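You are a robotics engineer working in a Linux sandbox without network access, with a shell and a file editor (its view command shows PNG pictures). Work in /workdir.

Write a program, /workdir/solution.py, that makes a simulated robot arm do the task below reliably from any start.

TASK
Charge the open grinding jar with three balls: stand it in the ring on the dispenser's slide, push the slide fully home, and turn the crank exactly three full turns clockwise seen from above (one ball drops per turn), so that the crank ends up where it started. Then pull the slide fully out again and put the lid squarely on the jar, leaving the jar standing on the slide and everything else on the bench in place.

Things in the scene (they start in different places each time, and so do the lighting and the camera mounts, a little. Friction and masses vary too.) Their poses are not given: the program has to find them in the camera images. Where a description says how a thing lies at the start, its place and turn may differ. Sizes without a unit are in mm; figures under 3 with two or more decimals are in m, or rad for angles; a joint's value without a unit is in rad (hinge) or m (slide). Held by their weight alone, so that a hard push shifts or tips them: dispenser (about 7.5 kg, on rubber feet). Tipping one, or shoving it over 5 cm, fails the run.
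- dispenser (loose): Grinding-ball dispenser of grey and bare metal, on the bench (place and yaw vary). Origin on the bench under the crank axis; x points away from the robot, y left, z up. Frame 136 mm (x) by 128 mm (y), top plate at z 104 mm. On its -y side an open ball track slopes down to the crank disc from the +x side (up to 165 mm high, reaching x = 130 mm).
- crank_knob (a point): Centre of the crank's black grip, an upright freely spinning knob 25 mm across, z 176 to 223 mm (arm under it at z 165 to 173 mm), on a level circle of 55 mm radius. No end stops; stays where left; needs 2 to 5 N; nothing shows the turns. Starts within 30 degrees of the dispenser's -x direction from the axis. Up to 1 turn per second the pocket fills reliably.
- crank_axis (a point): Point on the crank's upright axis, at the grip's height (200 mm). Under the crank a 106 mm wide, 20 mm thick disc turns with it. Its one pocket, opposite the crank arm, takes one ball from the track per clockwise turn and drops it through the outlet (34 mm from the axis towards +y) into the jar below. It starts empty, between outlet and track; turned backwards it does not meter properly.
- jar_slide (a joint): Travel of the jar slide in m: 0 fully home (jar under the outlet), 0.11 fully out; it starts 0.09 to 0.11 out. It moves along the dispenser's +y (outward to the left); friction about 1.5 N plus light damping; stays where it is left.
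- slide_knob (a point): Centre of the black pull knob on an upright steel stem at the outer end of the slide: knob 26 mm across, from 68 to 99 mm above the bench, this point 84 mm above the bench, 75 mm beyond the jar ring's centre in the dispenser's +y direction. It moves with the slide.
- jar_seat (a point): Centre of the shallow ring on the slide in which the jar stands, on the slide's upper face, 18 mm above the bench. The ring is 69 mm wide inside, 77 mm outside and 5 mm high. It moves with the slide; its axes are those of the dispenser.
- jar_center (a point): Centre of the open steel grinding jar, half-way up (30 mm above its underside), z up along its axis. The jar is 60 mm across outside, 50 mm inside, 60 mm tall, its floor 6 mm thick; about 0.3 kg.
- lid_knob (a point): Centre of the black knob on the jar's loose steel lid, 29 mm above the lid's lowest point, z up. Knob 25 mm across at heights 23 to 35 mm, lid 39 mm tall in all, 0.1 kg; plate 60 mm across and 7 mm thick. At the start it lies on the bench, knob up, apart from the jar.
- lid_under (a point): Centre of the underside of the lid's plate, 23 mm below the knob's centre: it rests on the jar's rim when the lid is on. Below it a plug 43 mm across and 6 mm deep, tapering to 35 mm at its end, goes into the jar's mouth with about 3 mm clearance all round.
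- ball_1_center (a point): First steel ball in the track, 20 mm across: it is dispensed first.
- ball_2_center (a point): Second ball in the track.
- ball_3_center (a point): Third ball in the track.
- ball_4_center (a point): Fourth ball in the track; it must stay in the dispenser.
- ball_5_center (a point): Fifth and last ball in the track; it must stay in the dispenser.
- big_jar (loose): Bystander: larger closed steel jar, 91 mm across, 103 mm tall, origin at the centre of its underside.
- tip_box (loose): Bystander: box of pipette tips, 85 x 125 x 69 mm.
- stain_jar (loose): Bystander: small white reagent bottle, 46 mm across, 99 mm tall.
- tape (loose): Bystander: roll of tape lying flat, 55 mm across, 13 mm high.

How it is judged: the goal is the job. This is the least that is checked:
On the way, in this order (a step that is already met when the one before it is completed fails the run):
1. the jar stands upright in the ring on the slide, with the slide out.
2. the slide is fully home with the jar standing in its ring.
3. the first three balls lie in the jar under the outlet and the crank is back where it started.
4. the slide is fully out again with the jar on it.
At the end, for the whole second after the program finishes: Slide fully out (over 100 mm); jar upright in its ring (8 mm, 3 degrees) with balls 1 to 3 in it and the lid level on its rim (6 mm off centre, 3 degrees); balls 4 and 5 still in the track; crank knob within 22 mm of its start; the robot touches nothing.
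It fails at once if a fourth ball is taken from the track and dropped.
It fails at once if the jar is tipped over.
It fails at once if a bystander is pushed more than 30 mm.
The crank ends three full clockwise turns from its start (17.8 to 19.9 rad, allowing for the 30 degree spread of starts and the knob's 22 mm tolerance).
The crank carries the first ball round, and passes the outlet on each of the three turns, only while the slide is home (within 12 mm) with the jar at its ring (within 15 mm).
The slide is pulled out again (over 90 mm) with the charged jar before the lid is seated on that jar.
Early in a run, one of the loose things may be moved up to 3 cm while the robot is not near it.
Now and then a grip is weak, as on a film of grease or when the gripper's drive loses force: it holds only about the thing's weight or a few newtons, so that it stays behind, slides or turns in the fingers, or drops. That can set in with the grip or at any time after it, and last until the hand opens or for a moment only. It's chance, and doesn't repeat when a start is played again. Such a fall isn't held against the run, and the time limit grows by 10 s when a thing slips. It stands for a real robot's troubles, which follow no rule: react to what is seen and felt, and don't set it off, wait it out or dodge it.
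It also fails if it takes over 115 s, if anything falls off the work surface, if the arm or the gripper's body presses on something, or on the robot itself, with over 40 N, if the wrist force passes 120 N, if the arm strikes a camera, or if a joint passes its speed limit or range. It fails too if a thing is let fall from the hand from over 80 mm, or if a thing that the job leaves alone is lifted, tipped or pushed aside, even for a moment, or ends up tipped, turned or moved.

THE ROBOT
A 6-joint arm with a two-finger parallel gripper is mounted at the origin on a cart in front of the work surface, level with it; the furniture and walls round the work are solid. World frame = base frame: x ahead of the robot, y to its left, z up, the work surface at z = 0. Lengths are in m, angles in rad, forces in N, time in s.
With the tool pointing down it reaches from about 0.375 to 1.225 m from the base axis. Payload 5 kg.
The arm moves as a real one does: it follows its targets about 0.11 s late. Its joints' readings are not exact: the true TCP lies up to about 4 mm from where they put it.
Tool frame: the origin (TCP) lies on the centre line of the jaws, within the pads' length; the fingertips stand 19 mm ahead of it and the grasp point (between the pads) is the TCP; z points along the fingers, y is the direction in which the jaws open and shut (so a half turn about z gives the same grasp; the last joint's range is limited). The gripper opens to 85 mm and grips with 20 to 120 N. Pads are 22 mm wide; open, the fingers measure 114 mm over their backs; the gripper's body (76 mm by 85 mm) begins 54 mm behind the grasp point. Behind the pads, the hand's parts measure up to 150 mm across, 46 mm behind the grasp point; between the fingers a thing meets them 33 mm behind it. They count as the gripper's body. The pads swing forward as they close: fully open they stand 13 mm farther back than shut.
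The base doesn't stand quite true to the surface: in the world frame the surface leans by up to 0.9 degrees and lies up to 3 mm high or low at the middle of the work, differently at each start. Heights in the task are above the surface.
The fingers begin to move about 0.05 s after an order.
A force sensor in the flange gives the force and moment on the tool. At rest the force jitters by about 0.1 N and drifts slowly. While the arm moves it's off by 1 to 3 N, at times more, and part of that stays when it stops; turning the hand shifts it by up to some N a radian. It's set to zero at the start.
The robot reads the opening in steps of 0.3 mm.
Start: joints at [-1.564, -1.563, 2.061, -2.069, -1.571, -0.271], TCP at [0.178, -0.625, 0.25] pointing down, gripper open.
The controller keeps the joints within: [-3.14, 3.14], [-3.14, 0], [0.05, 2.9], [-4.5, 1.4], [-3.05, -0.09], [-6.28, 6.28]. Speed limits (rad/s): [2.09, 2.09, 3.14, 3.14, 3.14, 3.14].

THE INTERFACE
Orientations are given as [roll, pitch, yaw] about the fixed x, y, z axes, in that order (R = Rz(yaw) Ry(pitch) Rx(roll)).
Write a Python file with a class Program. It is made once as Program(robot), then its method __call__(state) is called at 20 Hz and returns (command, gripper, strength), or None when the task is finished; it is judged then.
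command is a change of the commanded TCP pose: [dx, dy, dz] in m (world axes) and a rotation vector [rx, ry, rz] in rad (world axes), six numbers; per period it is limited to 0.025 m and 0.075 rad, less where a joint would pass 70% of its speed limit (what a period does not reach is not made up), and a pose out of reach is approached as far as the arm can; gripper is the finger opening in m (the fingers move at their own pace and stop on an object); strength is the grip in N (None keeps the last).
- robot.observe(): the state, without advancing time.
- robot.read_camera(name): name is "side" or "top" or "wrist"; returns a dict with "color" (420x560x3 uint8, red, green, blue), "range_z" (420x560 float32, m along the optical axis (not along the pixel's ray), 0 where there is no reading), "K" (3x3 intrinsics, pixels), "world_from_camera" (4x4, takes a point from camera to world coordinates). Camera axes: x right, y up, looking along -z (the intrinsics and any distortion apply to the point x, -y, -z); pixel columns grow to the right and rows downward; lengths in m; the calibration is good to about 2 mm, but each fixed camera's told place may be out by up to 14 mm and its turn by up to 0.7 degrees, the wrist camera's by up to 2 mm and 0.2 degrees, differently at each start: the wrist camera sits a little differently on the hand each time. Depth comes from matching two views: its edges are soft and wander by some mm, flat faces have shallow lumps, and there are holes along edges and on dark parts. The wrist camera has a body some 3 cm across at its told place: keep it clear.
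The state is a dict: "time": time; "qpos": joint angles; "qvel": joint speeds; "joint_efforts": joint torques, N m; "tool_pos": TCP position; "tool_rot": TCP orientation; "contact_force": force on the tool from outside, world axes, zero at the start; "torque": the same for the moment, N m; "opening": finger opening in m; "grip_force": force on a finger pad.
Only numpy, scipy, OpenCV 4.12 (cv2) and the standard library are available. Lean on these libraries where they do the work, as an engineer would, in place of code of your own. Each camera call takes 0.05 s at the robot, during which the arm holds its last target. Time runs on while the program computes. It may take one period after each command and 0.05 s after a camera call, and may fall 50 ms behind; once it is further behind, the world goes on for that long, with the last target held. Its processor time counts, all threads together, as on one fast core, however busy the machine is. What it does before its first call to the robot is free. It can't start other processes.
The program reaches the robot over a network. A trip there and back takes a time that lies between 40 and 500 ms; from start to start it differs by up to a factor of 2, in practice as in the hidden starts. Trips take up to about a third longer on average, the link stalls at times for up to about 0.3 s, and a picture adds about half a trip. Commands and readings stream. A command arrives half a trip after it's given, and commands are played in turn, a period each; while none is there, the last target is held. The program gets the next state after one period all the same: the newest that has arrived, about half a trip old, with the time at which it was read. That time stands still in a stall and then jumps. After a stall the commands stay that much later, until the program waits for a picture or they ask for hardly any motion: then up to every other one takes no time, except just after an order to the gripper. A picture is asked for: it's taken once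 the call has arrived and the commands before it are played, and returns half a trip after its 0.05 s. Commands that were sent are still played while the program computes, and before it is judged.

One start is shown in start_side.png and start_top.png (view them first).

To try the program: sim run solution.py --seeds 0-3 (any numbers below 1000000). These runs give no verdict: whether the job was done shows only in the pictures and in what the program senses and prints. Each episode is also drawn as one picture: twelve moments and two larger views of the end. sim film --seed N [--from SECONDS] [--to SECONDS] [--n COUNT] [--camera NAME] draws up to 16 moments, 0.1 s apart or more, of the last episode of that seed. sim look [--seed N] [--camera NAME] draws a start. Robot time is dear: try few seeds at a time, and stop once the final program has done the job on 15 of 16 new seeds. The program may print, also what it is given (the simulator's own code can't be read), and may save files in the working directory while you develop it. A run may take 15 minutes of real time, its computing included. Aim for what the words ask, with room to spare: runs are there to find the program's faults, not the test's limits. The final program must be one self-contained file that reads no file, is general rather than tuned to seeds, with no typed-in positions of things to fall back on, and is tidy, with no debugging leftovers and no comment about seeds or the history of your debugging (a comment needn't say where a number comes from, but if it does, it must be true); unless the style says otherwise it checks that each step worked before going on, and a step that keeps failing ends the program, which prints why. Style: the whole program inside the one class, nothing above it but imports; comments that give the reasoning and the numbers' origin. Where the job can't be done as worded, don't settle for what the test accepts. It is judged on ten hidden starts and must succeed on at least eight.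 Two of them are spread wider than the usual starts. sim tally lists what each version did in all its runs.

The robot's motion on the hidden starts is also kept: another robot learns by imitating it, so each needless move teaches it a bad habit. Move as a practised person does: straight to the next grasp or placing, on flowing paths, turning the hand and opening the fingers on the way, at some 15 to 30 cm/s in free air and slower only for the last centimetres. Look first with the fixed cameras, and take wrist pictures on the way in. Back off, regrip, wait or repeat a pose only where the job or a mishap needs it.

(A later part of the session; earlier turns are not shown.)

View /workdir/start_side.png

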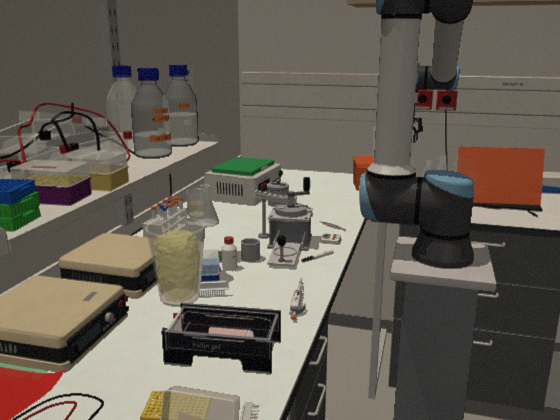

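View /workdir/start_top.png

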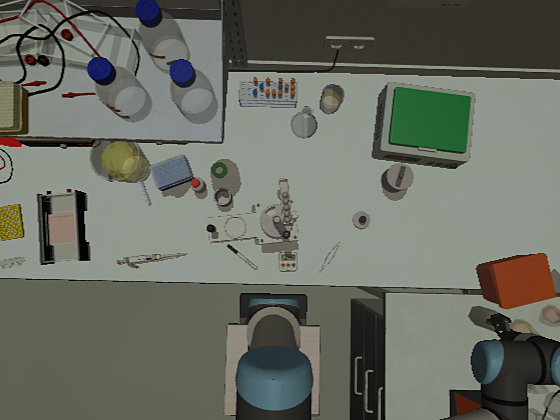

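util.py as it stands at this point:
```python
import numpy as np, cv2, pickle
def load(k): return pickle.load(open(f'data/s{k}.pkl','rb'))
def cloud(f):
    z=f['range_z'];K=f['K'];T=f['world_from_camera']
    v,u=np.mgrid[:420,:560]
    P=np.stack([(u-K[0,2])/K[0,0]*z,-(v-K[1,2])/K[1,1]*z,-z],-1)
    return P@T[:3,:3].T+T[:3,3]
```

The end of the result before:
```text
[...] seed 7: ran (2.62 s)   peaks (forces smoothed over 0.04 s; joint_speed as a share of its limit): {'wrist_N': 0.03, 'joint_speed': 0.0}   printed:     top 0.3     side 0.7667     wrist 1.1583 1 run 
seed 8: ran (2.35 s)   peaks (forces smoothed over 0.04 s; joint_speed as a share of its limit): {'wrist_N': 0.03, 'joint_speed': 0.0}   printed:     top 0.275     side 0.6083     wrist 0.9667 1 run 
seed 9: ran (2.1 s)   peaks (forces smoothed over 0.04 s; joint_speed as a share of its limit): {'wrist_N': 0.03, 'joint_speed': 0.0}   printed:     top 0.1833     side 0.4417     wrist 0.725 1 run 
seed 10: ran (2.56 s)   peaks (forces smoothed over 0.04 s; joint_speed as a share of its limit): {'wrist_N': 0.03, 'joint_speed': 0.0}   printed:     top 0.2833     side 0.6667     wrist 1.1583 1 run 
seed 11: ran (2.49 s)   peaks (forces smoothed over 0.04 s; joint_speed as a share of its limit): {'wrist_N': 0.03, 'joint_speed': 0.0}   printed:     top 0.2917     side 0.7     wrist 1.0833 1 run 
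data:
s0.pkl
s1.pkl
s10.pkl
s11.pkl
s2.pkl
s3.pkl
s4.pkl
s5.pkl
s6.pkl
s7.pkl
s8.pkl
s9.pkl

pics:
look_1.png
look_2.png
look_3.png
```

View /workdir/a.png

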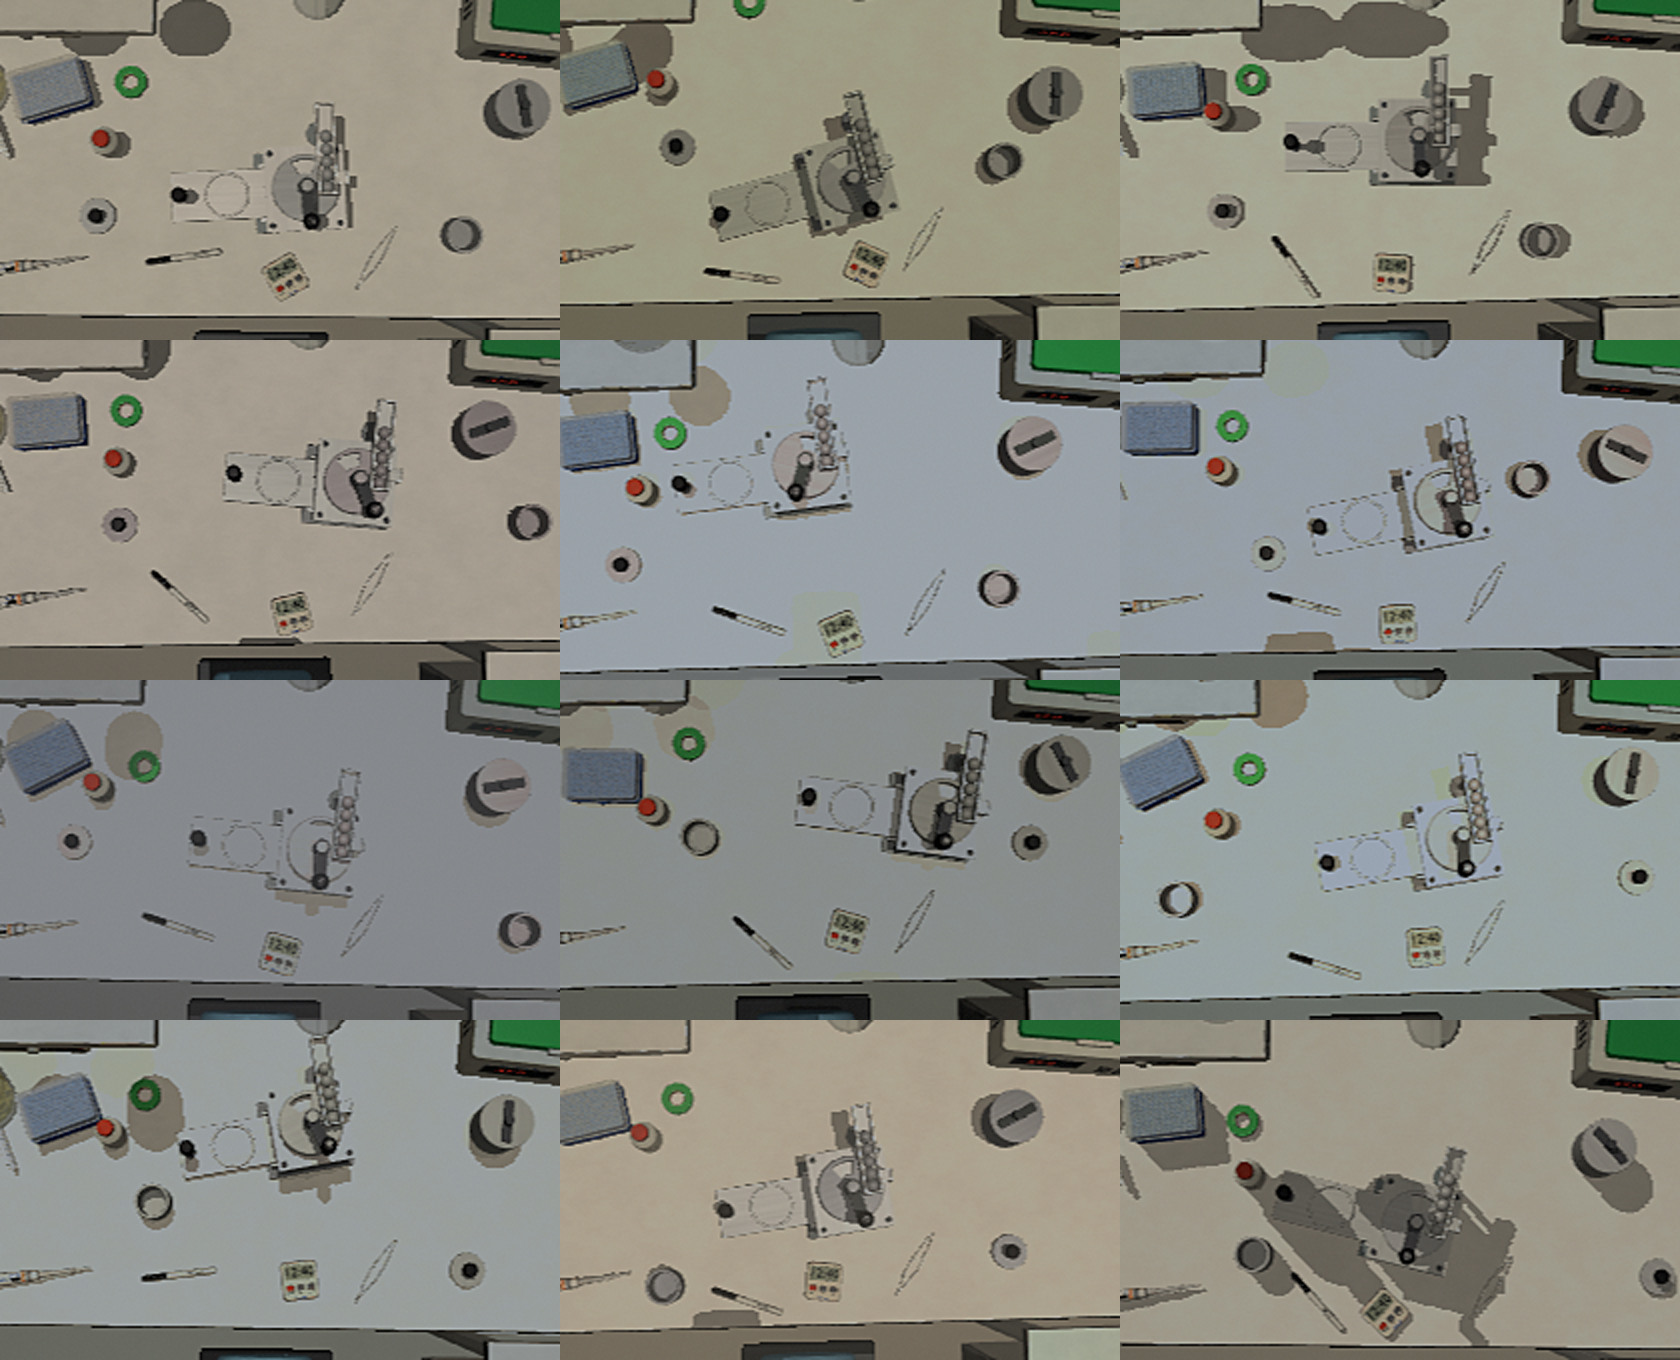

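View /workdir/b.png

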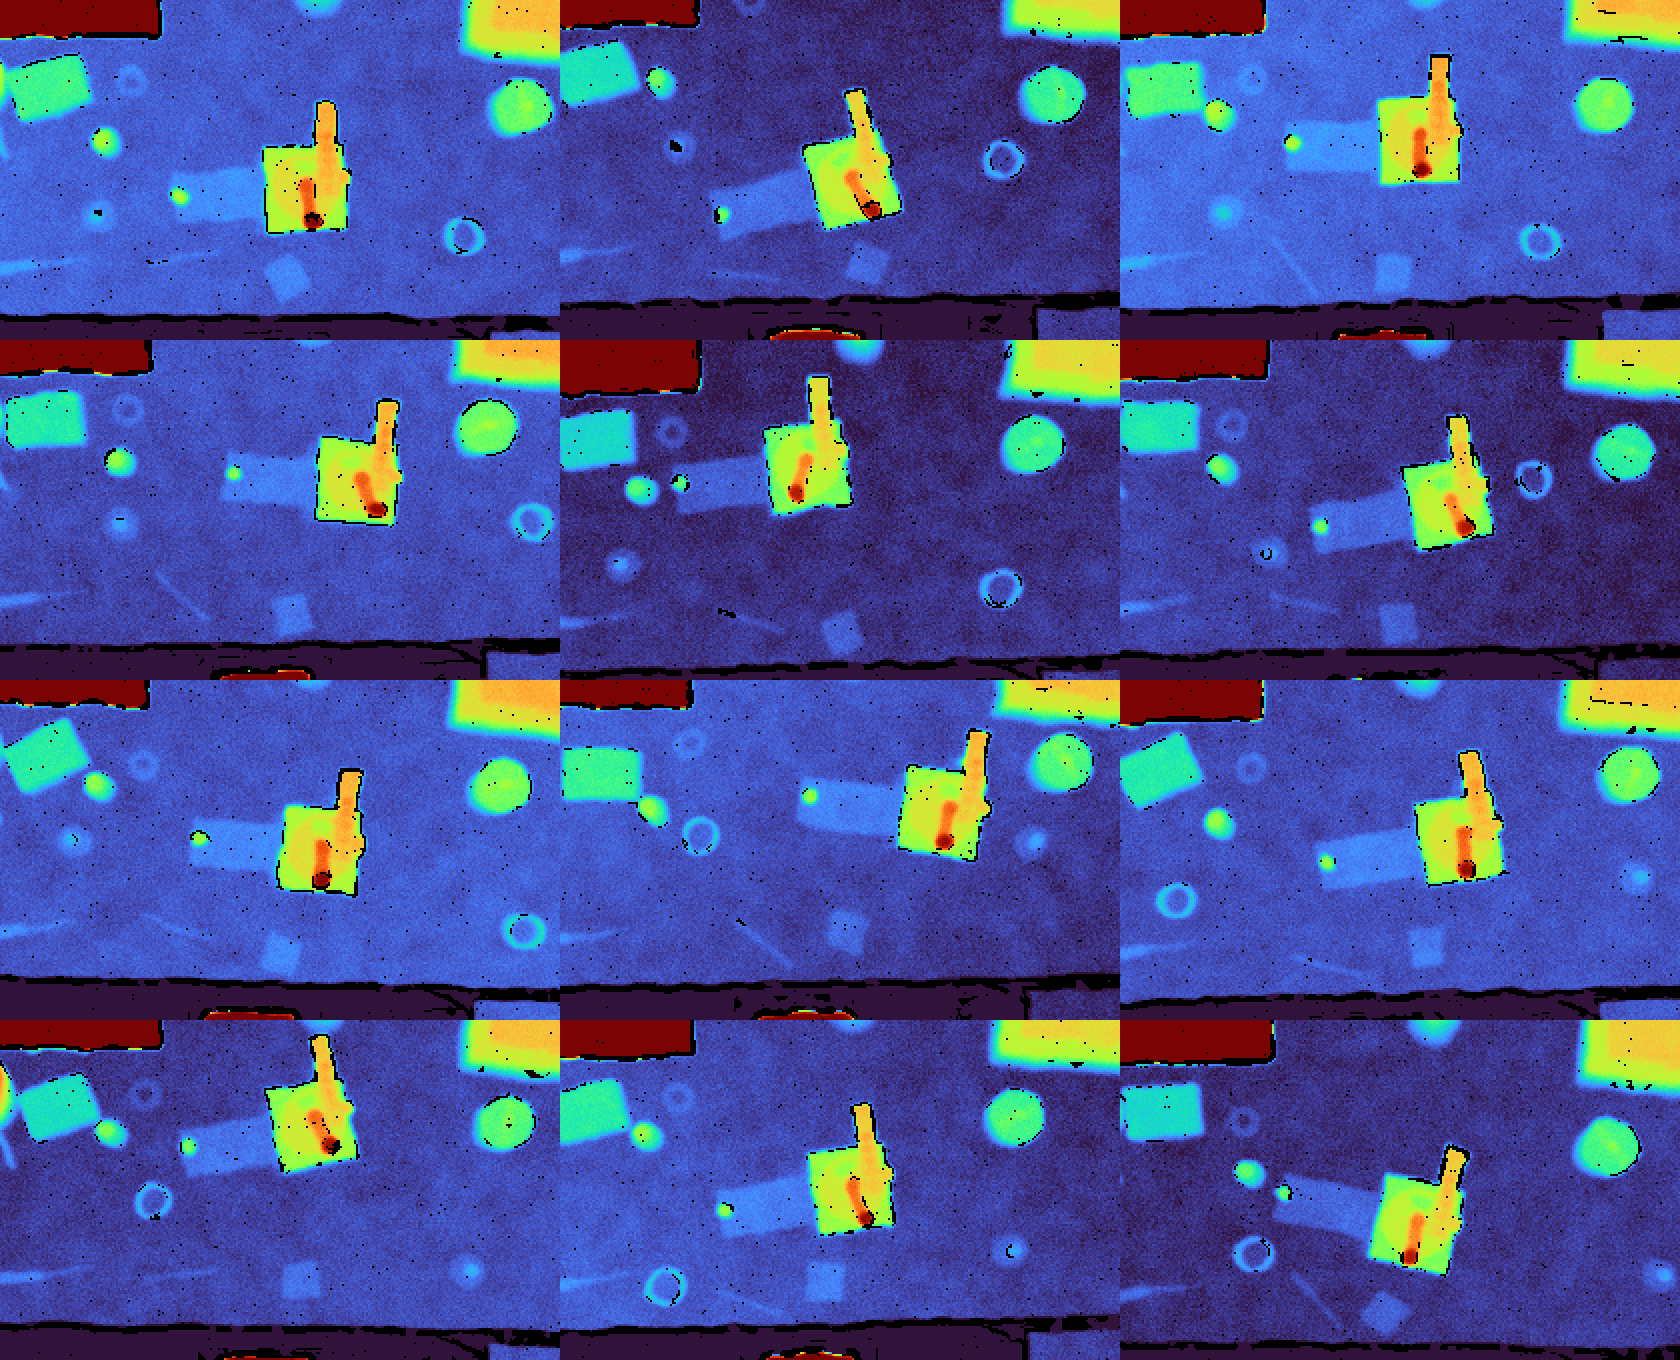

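```bash
cd /workdir; cat > v2.py <<'E'
from util import *
from scipy import ndimage as ni
def plane(P,ok):
    Q=P[ok&(P[...,0]>.38)&(P[...,0]<.95)&(abs(P[...,1])<.5)&(abs(P[...,2])<.04)]
    A=np.c_[Q[:,:2],np.ones(len(Q))]; c=np.array([0,0,np.median(Q[:,2])])
    for t in (.015,.008,.005,.004):
        m=abs(A@c-Q[:,2])<t; c=np.linalg.lstsq(A[m],Q[m,2],rcond=None)[0]
    return c,np.std((A@c-Q[:,2])[m])
out=[]
for k in range(12):
    d=load(k);f=d['top'];P=cloud(f);ok=f['range_z']>0
    c,s=plane(P,ok);h=P[...,2]-P[...,:2]@c[:2]-c[2]
    m=ok&(h>.2)&(h<.24)&(P[...,0]>.36)&(P[...,0]<.75)&(abs(P[...,1])<.2)
    print(k,c.round(4),s.round(4),np.median(P[m],0).round(3))
    if k<4:
        H=np.zeros((400,600),'f4')-1
        i=((.95-P[...,0])/.002).astype(int);j=((.6-P[...,1])/.002).astype(int)
        m=ok&(i>=0)&(i<400)&(j>=0)&(j<600)
        np.maximum.at(H,(i[m],j[m]),h[m]); H=cv2.dilate(H,np.ones((2,2)))
        im=cv2.applyColorMap((np.clip((H+.01)/.3,0,1)*255).astype('u1'),cv2.COLORMAP_TURBO);im[H<-.5]=0
        for x in np.arange(.2,.95,.1): cv2.putText(im,f'{x:.1f}',(0,int((.95-x)/.002)),0,.4,(255,255,255))
        for y in np.arange(-.5,.6,.1): cv2.putText(im,f'|{y:.1f}',(int((.6-y)/.002),395),0,.4,(255,255,255))
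        out.append(im)
cv2.imwrite('a.png',cv2.resize(np.vstack([np.hstack(out[:2]),np.hstack(out[2:])]),None,fx=1.4,fy=1.4))
cv2.imwrite('b.png',np.vstack([np.hstack([cv2.resize(load(k)['side']['color'][160:300,190:370,::-1],None,fx=4,fy=4,interpolation=cv2.INTER_CUBIC) for k in kk]) for kk in ((0,1),(7,9))]))
E
python3 v2.py
```

View /workdir/a.png

View /workdir/b.png

```text
0 [-0.0046  0.0094  0.0081] 0.0021 [ 0.452 -0.068  0.225]
1 [-0.0153  0.0082  0.0006] 0.0021 [ 0.431 -0.072  0.213]
2 [0.0046 0.0144 0.0058] 0.0021 [ 0.515 -0.065  0.227]
3 [ 0.0108 -0.0034 -0.0051] 0.0021 [ 0.504 -0.184  0.218]
4 [-0.0129 -0.0007 -0.0038] 0.0021 [0.554 0.026 0.208]
5 [-0.0028  0.0133 -0.0067] 0.0021 [ 0.486 -0.134  0.208]
6 [-0.0073 -0.0046  0.0079] 0.0021 [ 0.465 -0.108  0.223]
7 [ 0.0183  0.0116 -0.0094] 0.0021 [nan nan nan]
8 [-0.0066 -0.0011  0.0048] 0.0021 [ 0.487 -0.144  0.219]
9 [-0.0084 -0.0077  0.0015] 0.0021 [ 0.597 -0.086  0.215]
10 [-0.0125  0.0159  0.0056] 0.0021 [ 0.465 -0.086  0.218]
11 [-0.0011 -0.0051 -0.0083] 0.0021 [ 0.419 -0.045  0.21 ]
numpy/_core/fromnumeric.py:3860: RuntimeWarning: Mean of empty slice.
  return _methods._mean(a, axis=axis, dtype=dtype,
numpy/_core/_methods.py:136: RuntimeWarning: invalid value encountered in divide
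  ret = um.true_divide(
```

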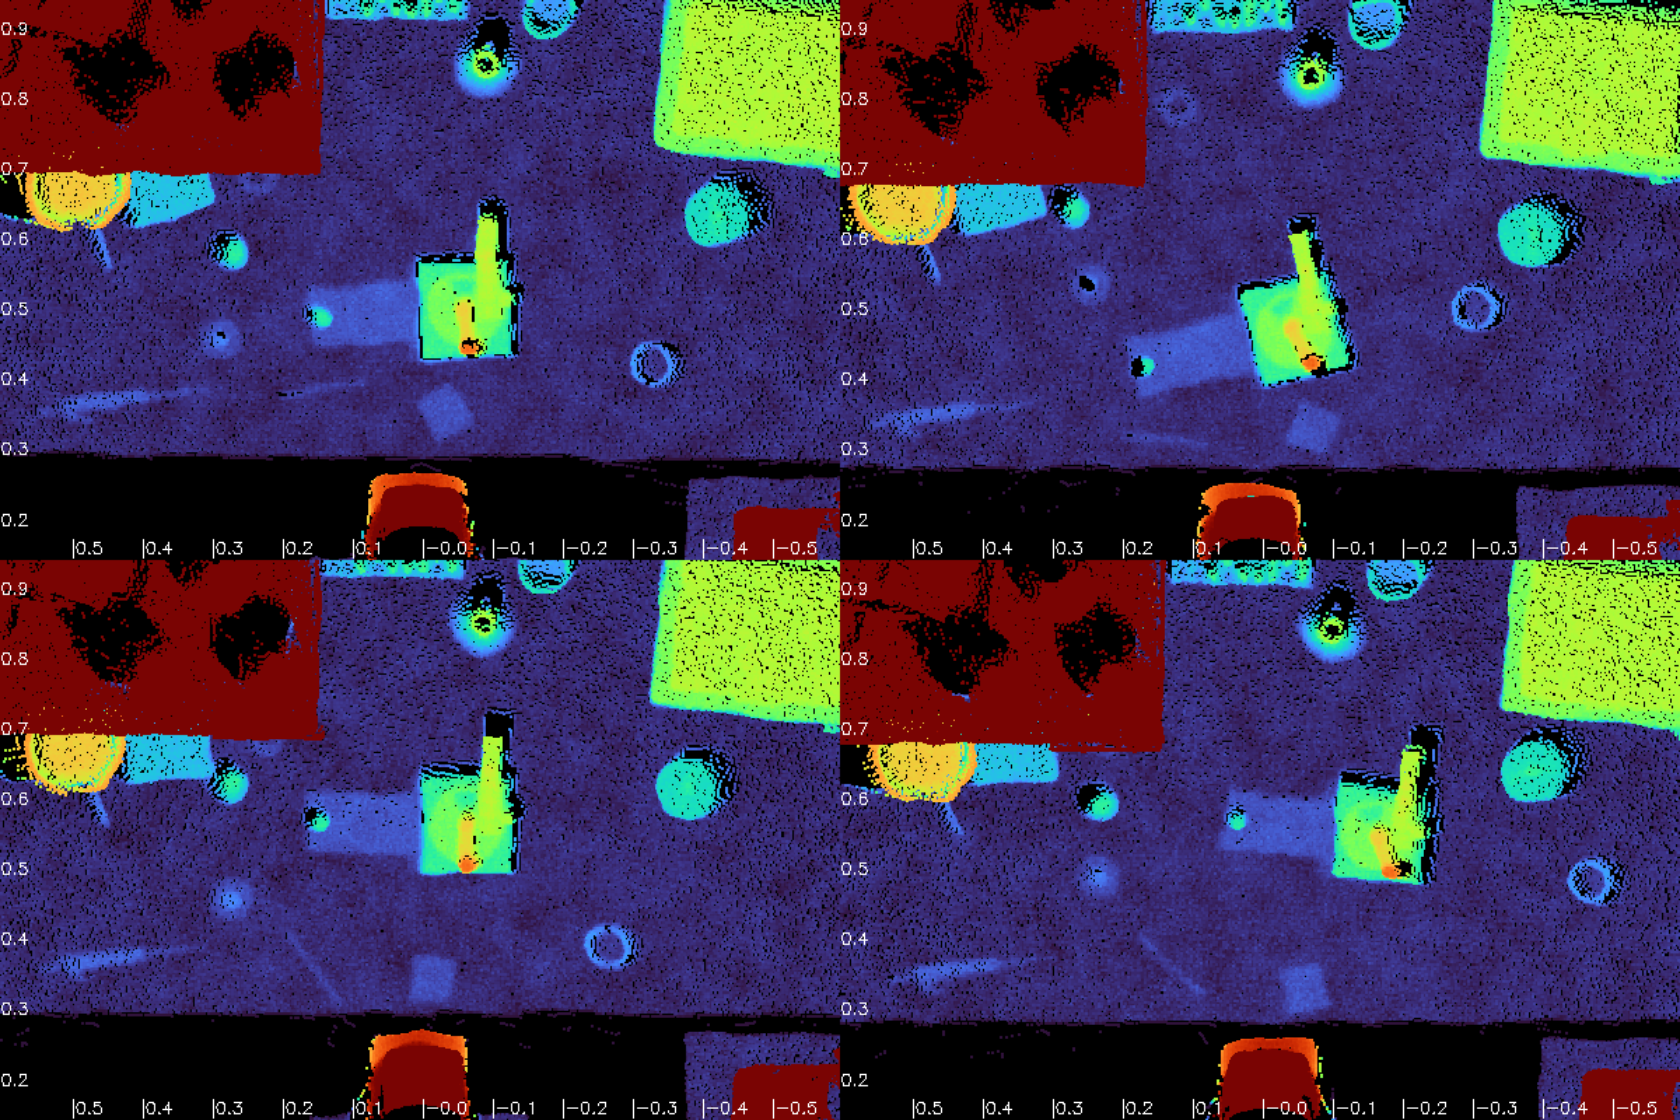

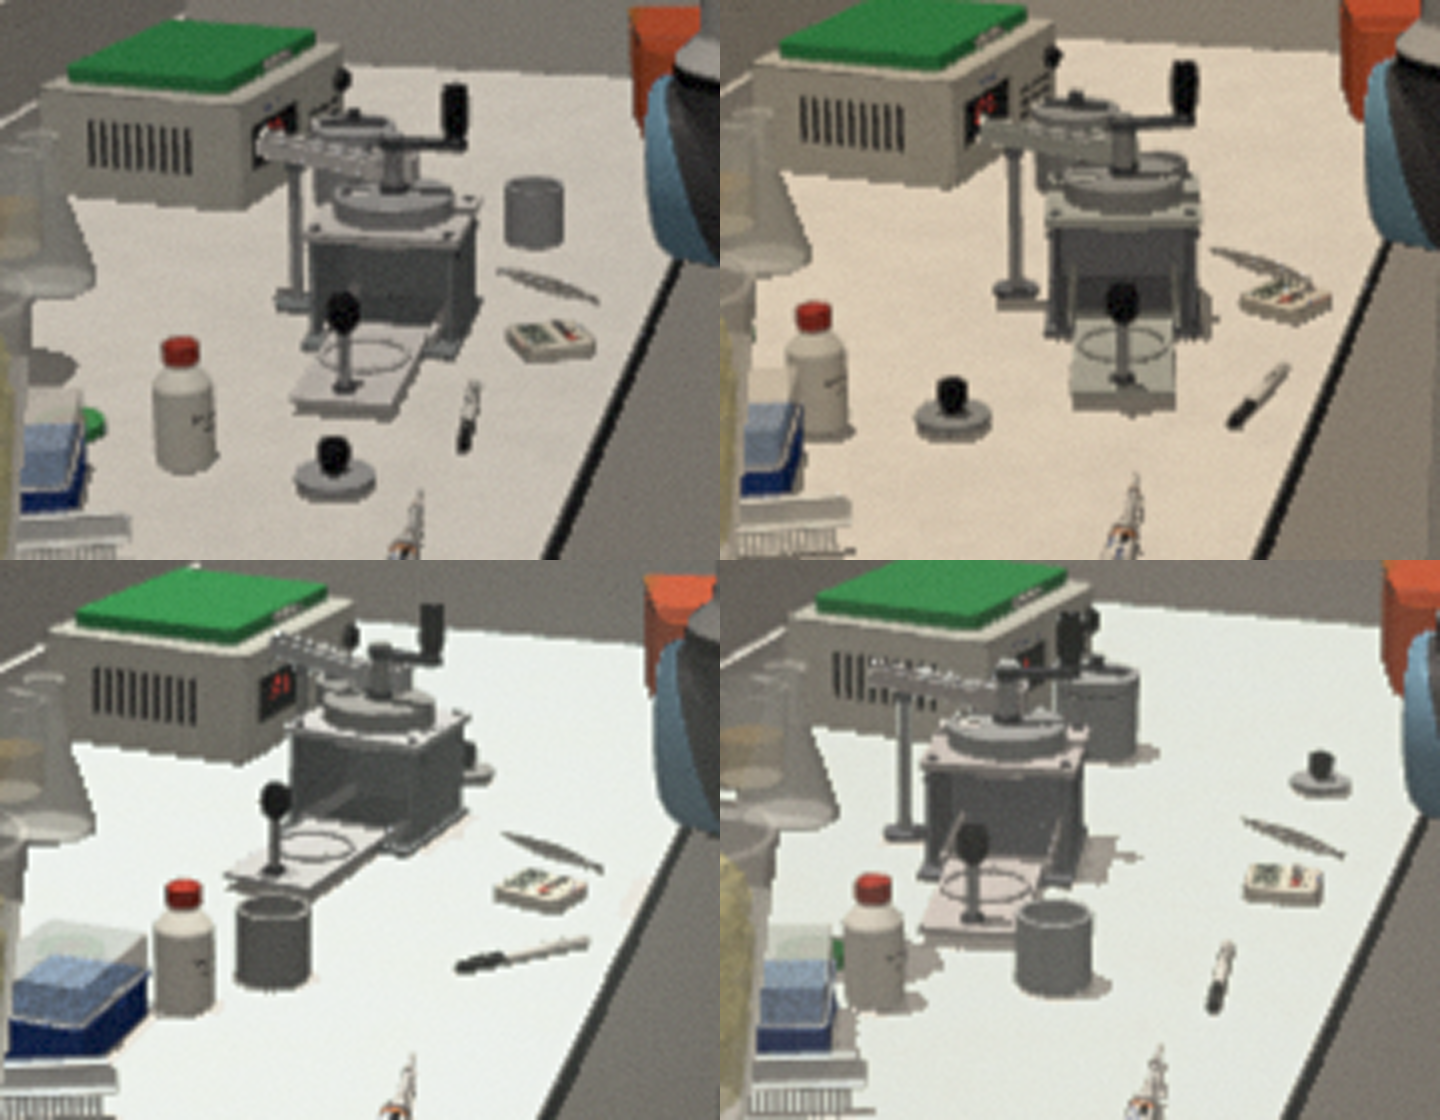

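```bash
cd /workdir; cat > ex1.py <<'E'
import numpy as np, pickle
from scipy.spatial.transform import Rotation as Rot
class Program:
    def __init__(s, robot):
        s.r=robot; s.g=None; s.log=[]; s.pics=[]; s.op=.085
    def __call__(s, st):
        s.st=st
        if s.g is None:
            s.p=st['tool_pos'].copy(); s.yaw=st['tool_rot'][2]; s.g=s.job()
        try: p,y=next(s.g)
        except StopIteration:
            pickle.dump((s.log,s.pics),open('ex1.pkl','wb')); return None
        c=np.r_[p-s.p,0,0,y-s.yaw]; s.p=p;s.yaw=y
        s.log.append((st,p,y,s.op))
        return c,s.op,40
    def go(s,p,y):
        p0,y0=s.p.copy(),s.yaw;p=np.array(p)
        n=int(max(np.linalg.norm(p-p0)/.25,abs(y-y0)/.9,.5)*20)
        for i in range(1,n+1):
            u=(1-np.cos(np.pi*i/n))/2
            yield p0+(p-p0)*u,y0+(y-y0)*u
    def pic(s):
        s.pics.append((s.r.read_camera('wrist'),s.r.observe(),s.p.copy(),s.yaw))
    def job(s):
        Y=np.pi/2
        yield from s.go([.42,-.33,.2],Y);s.pic();s.pic()
        yield from s.go([.42,-.33,.12],Y);s.pic()
        yield from s.go([.45,-.25,.3],Y)
        yield from s.go([.5,-.08,.3],Y);s.pic()
        for i in range(90):
            a=i*.05*2.8
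            yield np.array([.445+.055*np.cos(a),-.08-.055*np.sin(a),.3]),Y
        yield from s.go([.45,-.07,.27],Y);s.pic()
        yield from s.go([.5,.05,.27],Y);s.pic()
        yield from s.go([.495,.08,.16],Y);s.pic()
        s.op=.045
        yield from s.go([.46,.28,.16],Y);s.pic()
        s.op=0
        yield from s.go([.46,.28,.10],Y)
        for i in range(20): yield s.p,Y
        s.pic()
E
sim run ex1.py --seeds 0-0
cat > v3.py <<'E'
from util import *
import sys
from scipy.spatial.transform import Rotation as Rot
log,pics=pickle.load(open('ex1.pkl','rb'))
A=[];B=[]
for f,st,p,y in pics:
    P=cloud(f);h=cv2.applyColorMap((np.clip((P[...,2]+.01)/.24,0,1)*255).astype('u1'),cv2.COLORMAP_TURBO);h[f['range_z']==0]=0
    A.append(f['color'][...,::-1]);B.append(h)
    R=Rot.from_euler('xyz',st['tool_rot']).as_matrix()
    print(st['time'],p,(st['tool_pos']-p).round(4),st['tool_rot'].round(4),(R.T@(f['world_from_camera'][:3,3]-p)).round(4),st['contact_force'].round(2))
for n,r in (('a',A),('b',B)):
    cv2.imwrite(f'{n}.png',np.vstack([np.hstack(r[i*3:i*3+3]) for i in range(3)]))
for i,(st,p,y,o) in enumerate(log):
    if 110<i<200 and i%3==0 or i>len(log)-45 and i%2==0: print(i,round(st['time'],3),p.round(4),st['tool_pos'].round(4),np.hypot(st['tool_pos'][0]-.445,st['tool_pos'][1]+.08).round(4),st['contact_force'].round(1),o,round(st['opening'],4),round(st['grip_force'],1))
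E
python3 v3.py
```

View /workdir/a.png

View /workdir/b.png

```text
seed 0: ran (18.18 s)
  peaks (forces smoothed over 0.04 s; joint_speed as a share of its limit): {'wrist_N': 2.68, 'joint_speed': 0.4}
seed 0 drawn, picture: /workdir/pics/film_13_0.png
1 run
3.4167 [ 0.42 -0.33  0.2 ] [-0.0001 -0.0001  0.    ] [ 3.1416e+00 -1.0000e-04  1.5690e+00] [ 0.0653  0.0052 -0.1228] [ -7.2  -20.18   0.1 ]
3.8 [ 0.42 -0.33  0.2 ] [ 0. -0.  0.] [ 3.1415e+00 -1.0000e-04  1.5708e+00] [ 0.0664  0.0055 -0.1226] [ -7.42 -20.1   -0.04]
4.675 [ 0.42 -0.33  0.12] [-0.0002  0.0002  0.0007] [-3.1411e+00 -1.0000e-03  1.5707e+00] [ 0.0665  0.0054 -0.1328] [ -7.05 -20.    -0.46]
6.5167 [ 0.5  -0.08  0.3 ] [-0.0003 -0.001   0.    ] [ 3.1415e+00 -1.0000e-04  1.5715e+00] [ 0.0543  0.0021 -0.1227] [ -7.37 -20.21  -0.19]
11.925 [ 0.45 -0.07  0.27] [0.0004 0.     0.0003] [-3.1415e+00 -2.0000e-04  1.5707e+00] [ 0.0659  0.0118 -0.1265] [ -6.54 -20.21   0.31]
12.825 [0.5  0.05 0.27] [-0.0005 -0.0011  0.    ] [ 3.1416e+00 -2.0000e-04  1.5716e+00] [ 0.0504 -0.0007 -0.1228] [ -6.46 -19.58  -0.09]
13.7167 [0.495 0.08  0.16 ] [-0.0003 -0.0002  0.0006] [-3.1405e+00 -3.0000e-04  1.5709e+00] [ 0.0627  0.006  -0.1357] [ -7.08 -19.61  -0.31]
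14.8833 [0.46 0.28 0.16] [ 0.0002 -0.001   0.    ] [ 3.1416e+00 -2.0000e-04  1.5714e+00] [ 0.0553  0.0076 -0.1227] [ -7.13 -20.33  -0.48]
16.7417 [0.46 0.28 0.1 ] [ 0. -0. -0.] [ 3.1416e+00 -1.0000e-04  1.5708e+00] [ 0.0664  0.0055 -0.1226] [ -6.77 -19.85   0.41]
111 6.925 [ 0.4618 -0.1324  0.3   ] [ 0.4995 -0.0848  0.3   ] 0.0547 [ -7.3 -17.8   0.8] 0.085 0.0849 0.0
114 7.108 [ 0.439  -0.1347  0.3   ] [ 0.4912 -0.1084  0.3   ] 0.0543 [ -6.5 -18.9   0.6] 0.085 0.0849 0.0
117 7.258 [ 0.4172 -0.1275  0.3   ] [ 0.4757 -0.1248  0.3   ] 0.0543 [ -6.4 -19.4  -0.4] 0.085 0.0849 0.0
120 7.425 [ 0.4003 -0.112   0.3   ] [ 0.4523 -0.1338  0.3001] 0.0543 [ -7.2 -19.7   0.1] 0.085 0.0849 0.0
123 7.558 [ 0.3911 -0.091   0.3   ] [ 0.4322 -0.1327  0.3001] 0.0542 [ -6.  -20.1  -0.3] 0.085 0.0849 0.0
126 7.717 [ 0.3913 -0.0681  0.3   ] [ 0.4109 -0.122   0.3001] 0.0541 [ -6.8 -20.   -0.3] 0.085 0.0849 0.0
129 7.867 [ 0.4008 -0.0472  0.3   ] [ 0.3968 -0.1044  0.3001] 0.054 [ -6.8 -20.4   0.8] 0.085 0.0849 0.0
132 7.992 [ 0.418  -0.0321  0.3   ] [ 0.3914 -0.0864  0.3001] 0.054 [ -8.8 -21.3  -0.2] 0.085 0.0849 0.0
135 8.142 [ 0.4399 -0.0252  0.3   ] [ 0.3935 -0.064   0.3   ] 0.054 [ -8.6 -20.6   0.3] 0.085 0.0849 0.0
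138 8.308 [ 0.4627 -0.0279  0.3   ] [ 0.4061 -0.0425  0.3001] 0.054 [ -7.9 -20.3   0.1] 0.085 0.0849 0.0
141 8.442 [ 0.4824 -0.0397  0.3   ] [ 0.4224 -0.031   0.3001] 0.054 [ -8.5 -20.    0. ] 0.085 0.0849 0.0
144 8.617 [ 0.4956 -0.0584  0.3   ] [ 0.4482 -0.0261  0.3002] 0.054 [ -7.2 -21.   -0.6] 0.085 0.0849 0.0
147 8.742 [ 0.5    -0.0809  0.3   ] [ 0.4665 -0.0304  0.3001] 0.0541 [ -6.  -19.1   0.5] 0.085 0.0849 0.0
150 8.917 [ 0.4948 -0.1033  0.3   ] [ 0.4874 -0.0463  0.3001] 0.0541 [ -7.2 -19.2   0.9] 0.085 0.0849 0.0
153 9.058 [ 0.481  -0.1216  0.3   ] [ 0.4972 -0.0653  0.3   ] 0.0542 [ -7.5 -19.8   0.3] 0.085 0.0849 0.0
156 9.217 [ 0.4609 -0.1326  0.3   ] [ 0.4984 -0.0891  0.3   ] 0.0542 [ -6.7 -20.8  -0.8] 0.085 0.0849 0.0
159 9.342 [ 0.4381 -0.1346  0.3   ] [ 0.4921 -0.1069  0.3   ] 0.0542 [ -5.2 -19.4  -0.2] 0.085 0.0849 0.0
162 9.45 [ 0.4164 -0.127   0.3   ] [ 0.4819 -0.1198  0.3   ] 0.0543 [ -5.8 -19.9   0.8] 0.085 0.0849 0.0
165 9.675 [ 0.3998 -0.1113  0.3   ] [ 0.452  -0.1339  0.3001] 0.0543 [ -5.8 -21.4   1. ] 0.085 0.0849 0.0
168 9.808 [ 0.3909 -0.0901  0.3   ] [ 0.4335 -0.1331  0.3001] 0.0543 [ -6.6 -21.    0. ] 0.085 0.0849 0.0
171 9.967 [ 0.3915 -0.0672  0.3   ] [ 0.4121 -0.123   0.3001] 0.0542 [ -8.8 -20.2  -1.3] 0.085 0.0849 0.0
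174 10.108 [ 0.4014 -0.0465  0.3   ] [ 0.3982 -0.107   0.3002] 0.054 [ -6.9 -21.   -0.1] 0.085 0.0849 0.0
177 10.233 [ 0.4188 -0.0316  0.3   ] [ 0.3918 -0.0892  0.3001] 0.054 [ -8.8 -19.3   0.3] 0.085 0.0849 0.0
180 10.392 [ 0.4408 -0.0252  0.3   ] [ 0.393  -0.0655  0.3   ] 0.054 [ -7.4 -19.6  -0.8] 0.085 0.0849 0.0
183 10.567 [ 0.4636 -0.0282  0.3   ] [ 0.4059 -0.0428  0.3001] 0.054 [ -7.6 -20.6   0.2] 0.085 0.0849 0.0
186 10.683 [ 0.4831 -0.0403  0.3   ] [ 0.4199 -0.0322  0.3001] 0.054 [ -6.6 -19.8   1.7] 0.085 0.0849 0.0
189 10.85 [ 0.4959 -0.0593  0.3   ] [ 0.444  -0.026   0.3002] 0.054 [ -7.9 -20.2  -0.8] 0.085 0.0849 0.0
192 11.017 [ 0.4985 -0.0741  0.2993] [ 0.4685 -0.0313  0.3001] 0.0541 [ -6.4 -19.7   0.4] 0.085 0.0849 0.0
195 11.15 [ 0.4825 -0.0727  0.2896] [ 0.4847 -0.0432  0.3001] 0.0541 [ -7.5 -19.   -0.8] 0.085 0.0849 0.0
198 11.317 [ 0.4602 -0.0709  0.2762] [ 0.4971 -0.0648  0.3   ] 0.0542 [ -6.8 -21.9   0.2] 0.085 0.0849 0.0
224 13.817 [0.4921 0.0969 0.16  ] [0.4949 0.08   0.16  ] 0.1676 [ -6.3 -20.1   0.3] 0.045 0.0849 0.0
226 13.917 [0.4872 0.1244 0.16  ] [0.495 0.08  0.16 ] 0.1676 [ -7.  -19.9   0.3] 0.045 0.0849 0.0
228 14.0 [0.4809 0.1605 0.16  ] [0.495  0.0802 0.16  ] 0.1678 [ -6.5 -20.1   0.6] 0.045 0.0835 0.0
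230 14.092 [0.4741 0.1995 0.16  ] [0.4943 0.0843 0.16  ] 0.1716 [ -7.3 -21.7   0.8] 0.045 0.0715 0.0
232 14.217 [0.4678 0.2356 0.16  ] [0.491  0.1043 0.16  ] 0.1899 [ -5.8 -22.4  -0.2] 0.045 0.0536 0.0
234 14.3 [0.4629 0.2631 0.16  ] [0.4871 0.1277 0.16  ] 0.2119 [ -6.3 -20.6   0.4] 0.045 0.0452 0.0
236 14.417 [0.4603 0.2781 0.16  ] [0.48   0.1692 0.16  ] 0.2516 [ -5.9 -20.8  -0.5] 0.045 0.0449 0.0
238 14.525 [0.46   0.28   0.1585] [0.4729 0.2098 0.1601] 0.2912 [ -6.3 -18.9   1.1] 0 0.0449 0.0
240 14.967 [0.46   0.28   0.1476] [0.46   0.2798 0.16  ] 0.3601 [ -6.8 -20.3   0.2] 0 0.0449 0.0
242 15.083 [0.46 0.28 0.13] [0.46 0.28 0.16] 0.3603 [ -6.9 -19.9   0. ] 0 0.0449 0.0
244 15.167 [0.46   0.28   0.1124] [0.46   0.28   0.1599] 0.3603 [ -7.1 -20.1   0.5] 0 0.0435 0.0
246 15.292 [0.46   0.28   0.1015] [0.4603 0.2801 0.154 ] 0.3604 [ -6.9 -19.2   1.2] 0 0.0256 0.0
248 15.383 [0.46 0.28 0.1 ] [0.4604 0.2801 0.1419] 0.3604 [ -6.7 -20.9   1.3] 0 0.0117 0.0
250 15.475 [0.46 0.28 0.1 ] [0.4603 0.2801 0.1261] 0.3604 [ -6.7 -20.1   0.3] 0 0.0003 0.0
252 15.567 [0.46 0.28 0.1 ] [0.46   0.28   0.1116] 0.3603 [ -6.1 -20.4  -0.5] 0 0.0 0.0
254 15.675 [0.46 0.28 0.1 ] [0.4597 0.2799 0.1022] 0.3602 [ -5.8 -20.   -0.6] 0 0.0 0.0
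256 15.783 [0.46 0.28 0.1 ] [0.4598 0.2799 0.1002] 0.3602 [ -6.2 -19.5   0.2] 0 0.0 0.0
258 15.875 [0.46 0.28 0.1 ] [0.46 0.28 0.1 ] 0.3603 [ -6.8 -19.8   0.7] 0 0.0 0.0
260 15.958 [0.46 0.28 0.1 ] [0.46 0.28 0.1 ] 0.3603 [ -6.9 -19.7   0.3] 0 0.0 0.0
262 16.092 [0.46 0.28 0.1 ] [0.46 0.28 0.1 ] 0.3603 [ -6.9 -19.7   0.6] 0 0.0 0.0
264 16.183 [0.46 0.28 0.1 ] [0.46 0.28 0.1 ] 0.3603 [ -7.  -19.7   0.3] 0 0.0 0.0
266 16.267 [0.46 0.28 0.1 ] [0.46 0.28 0.1 ] 0.3603 [ -6.8 -20.    0.5] 0 0.0 0.0
```

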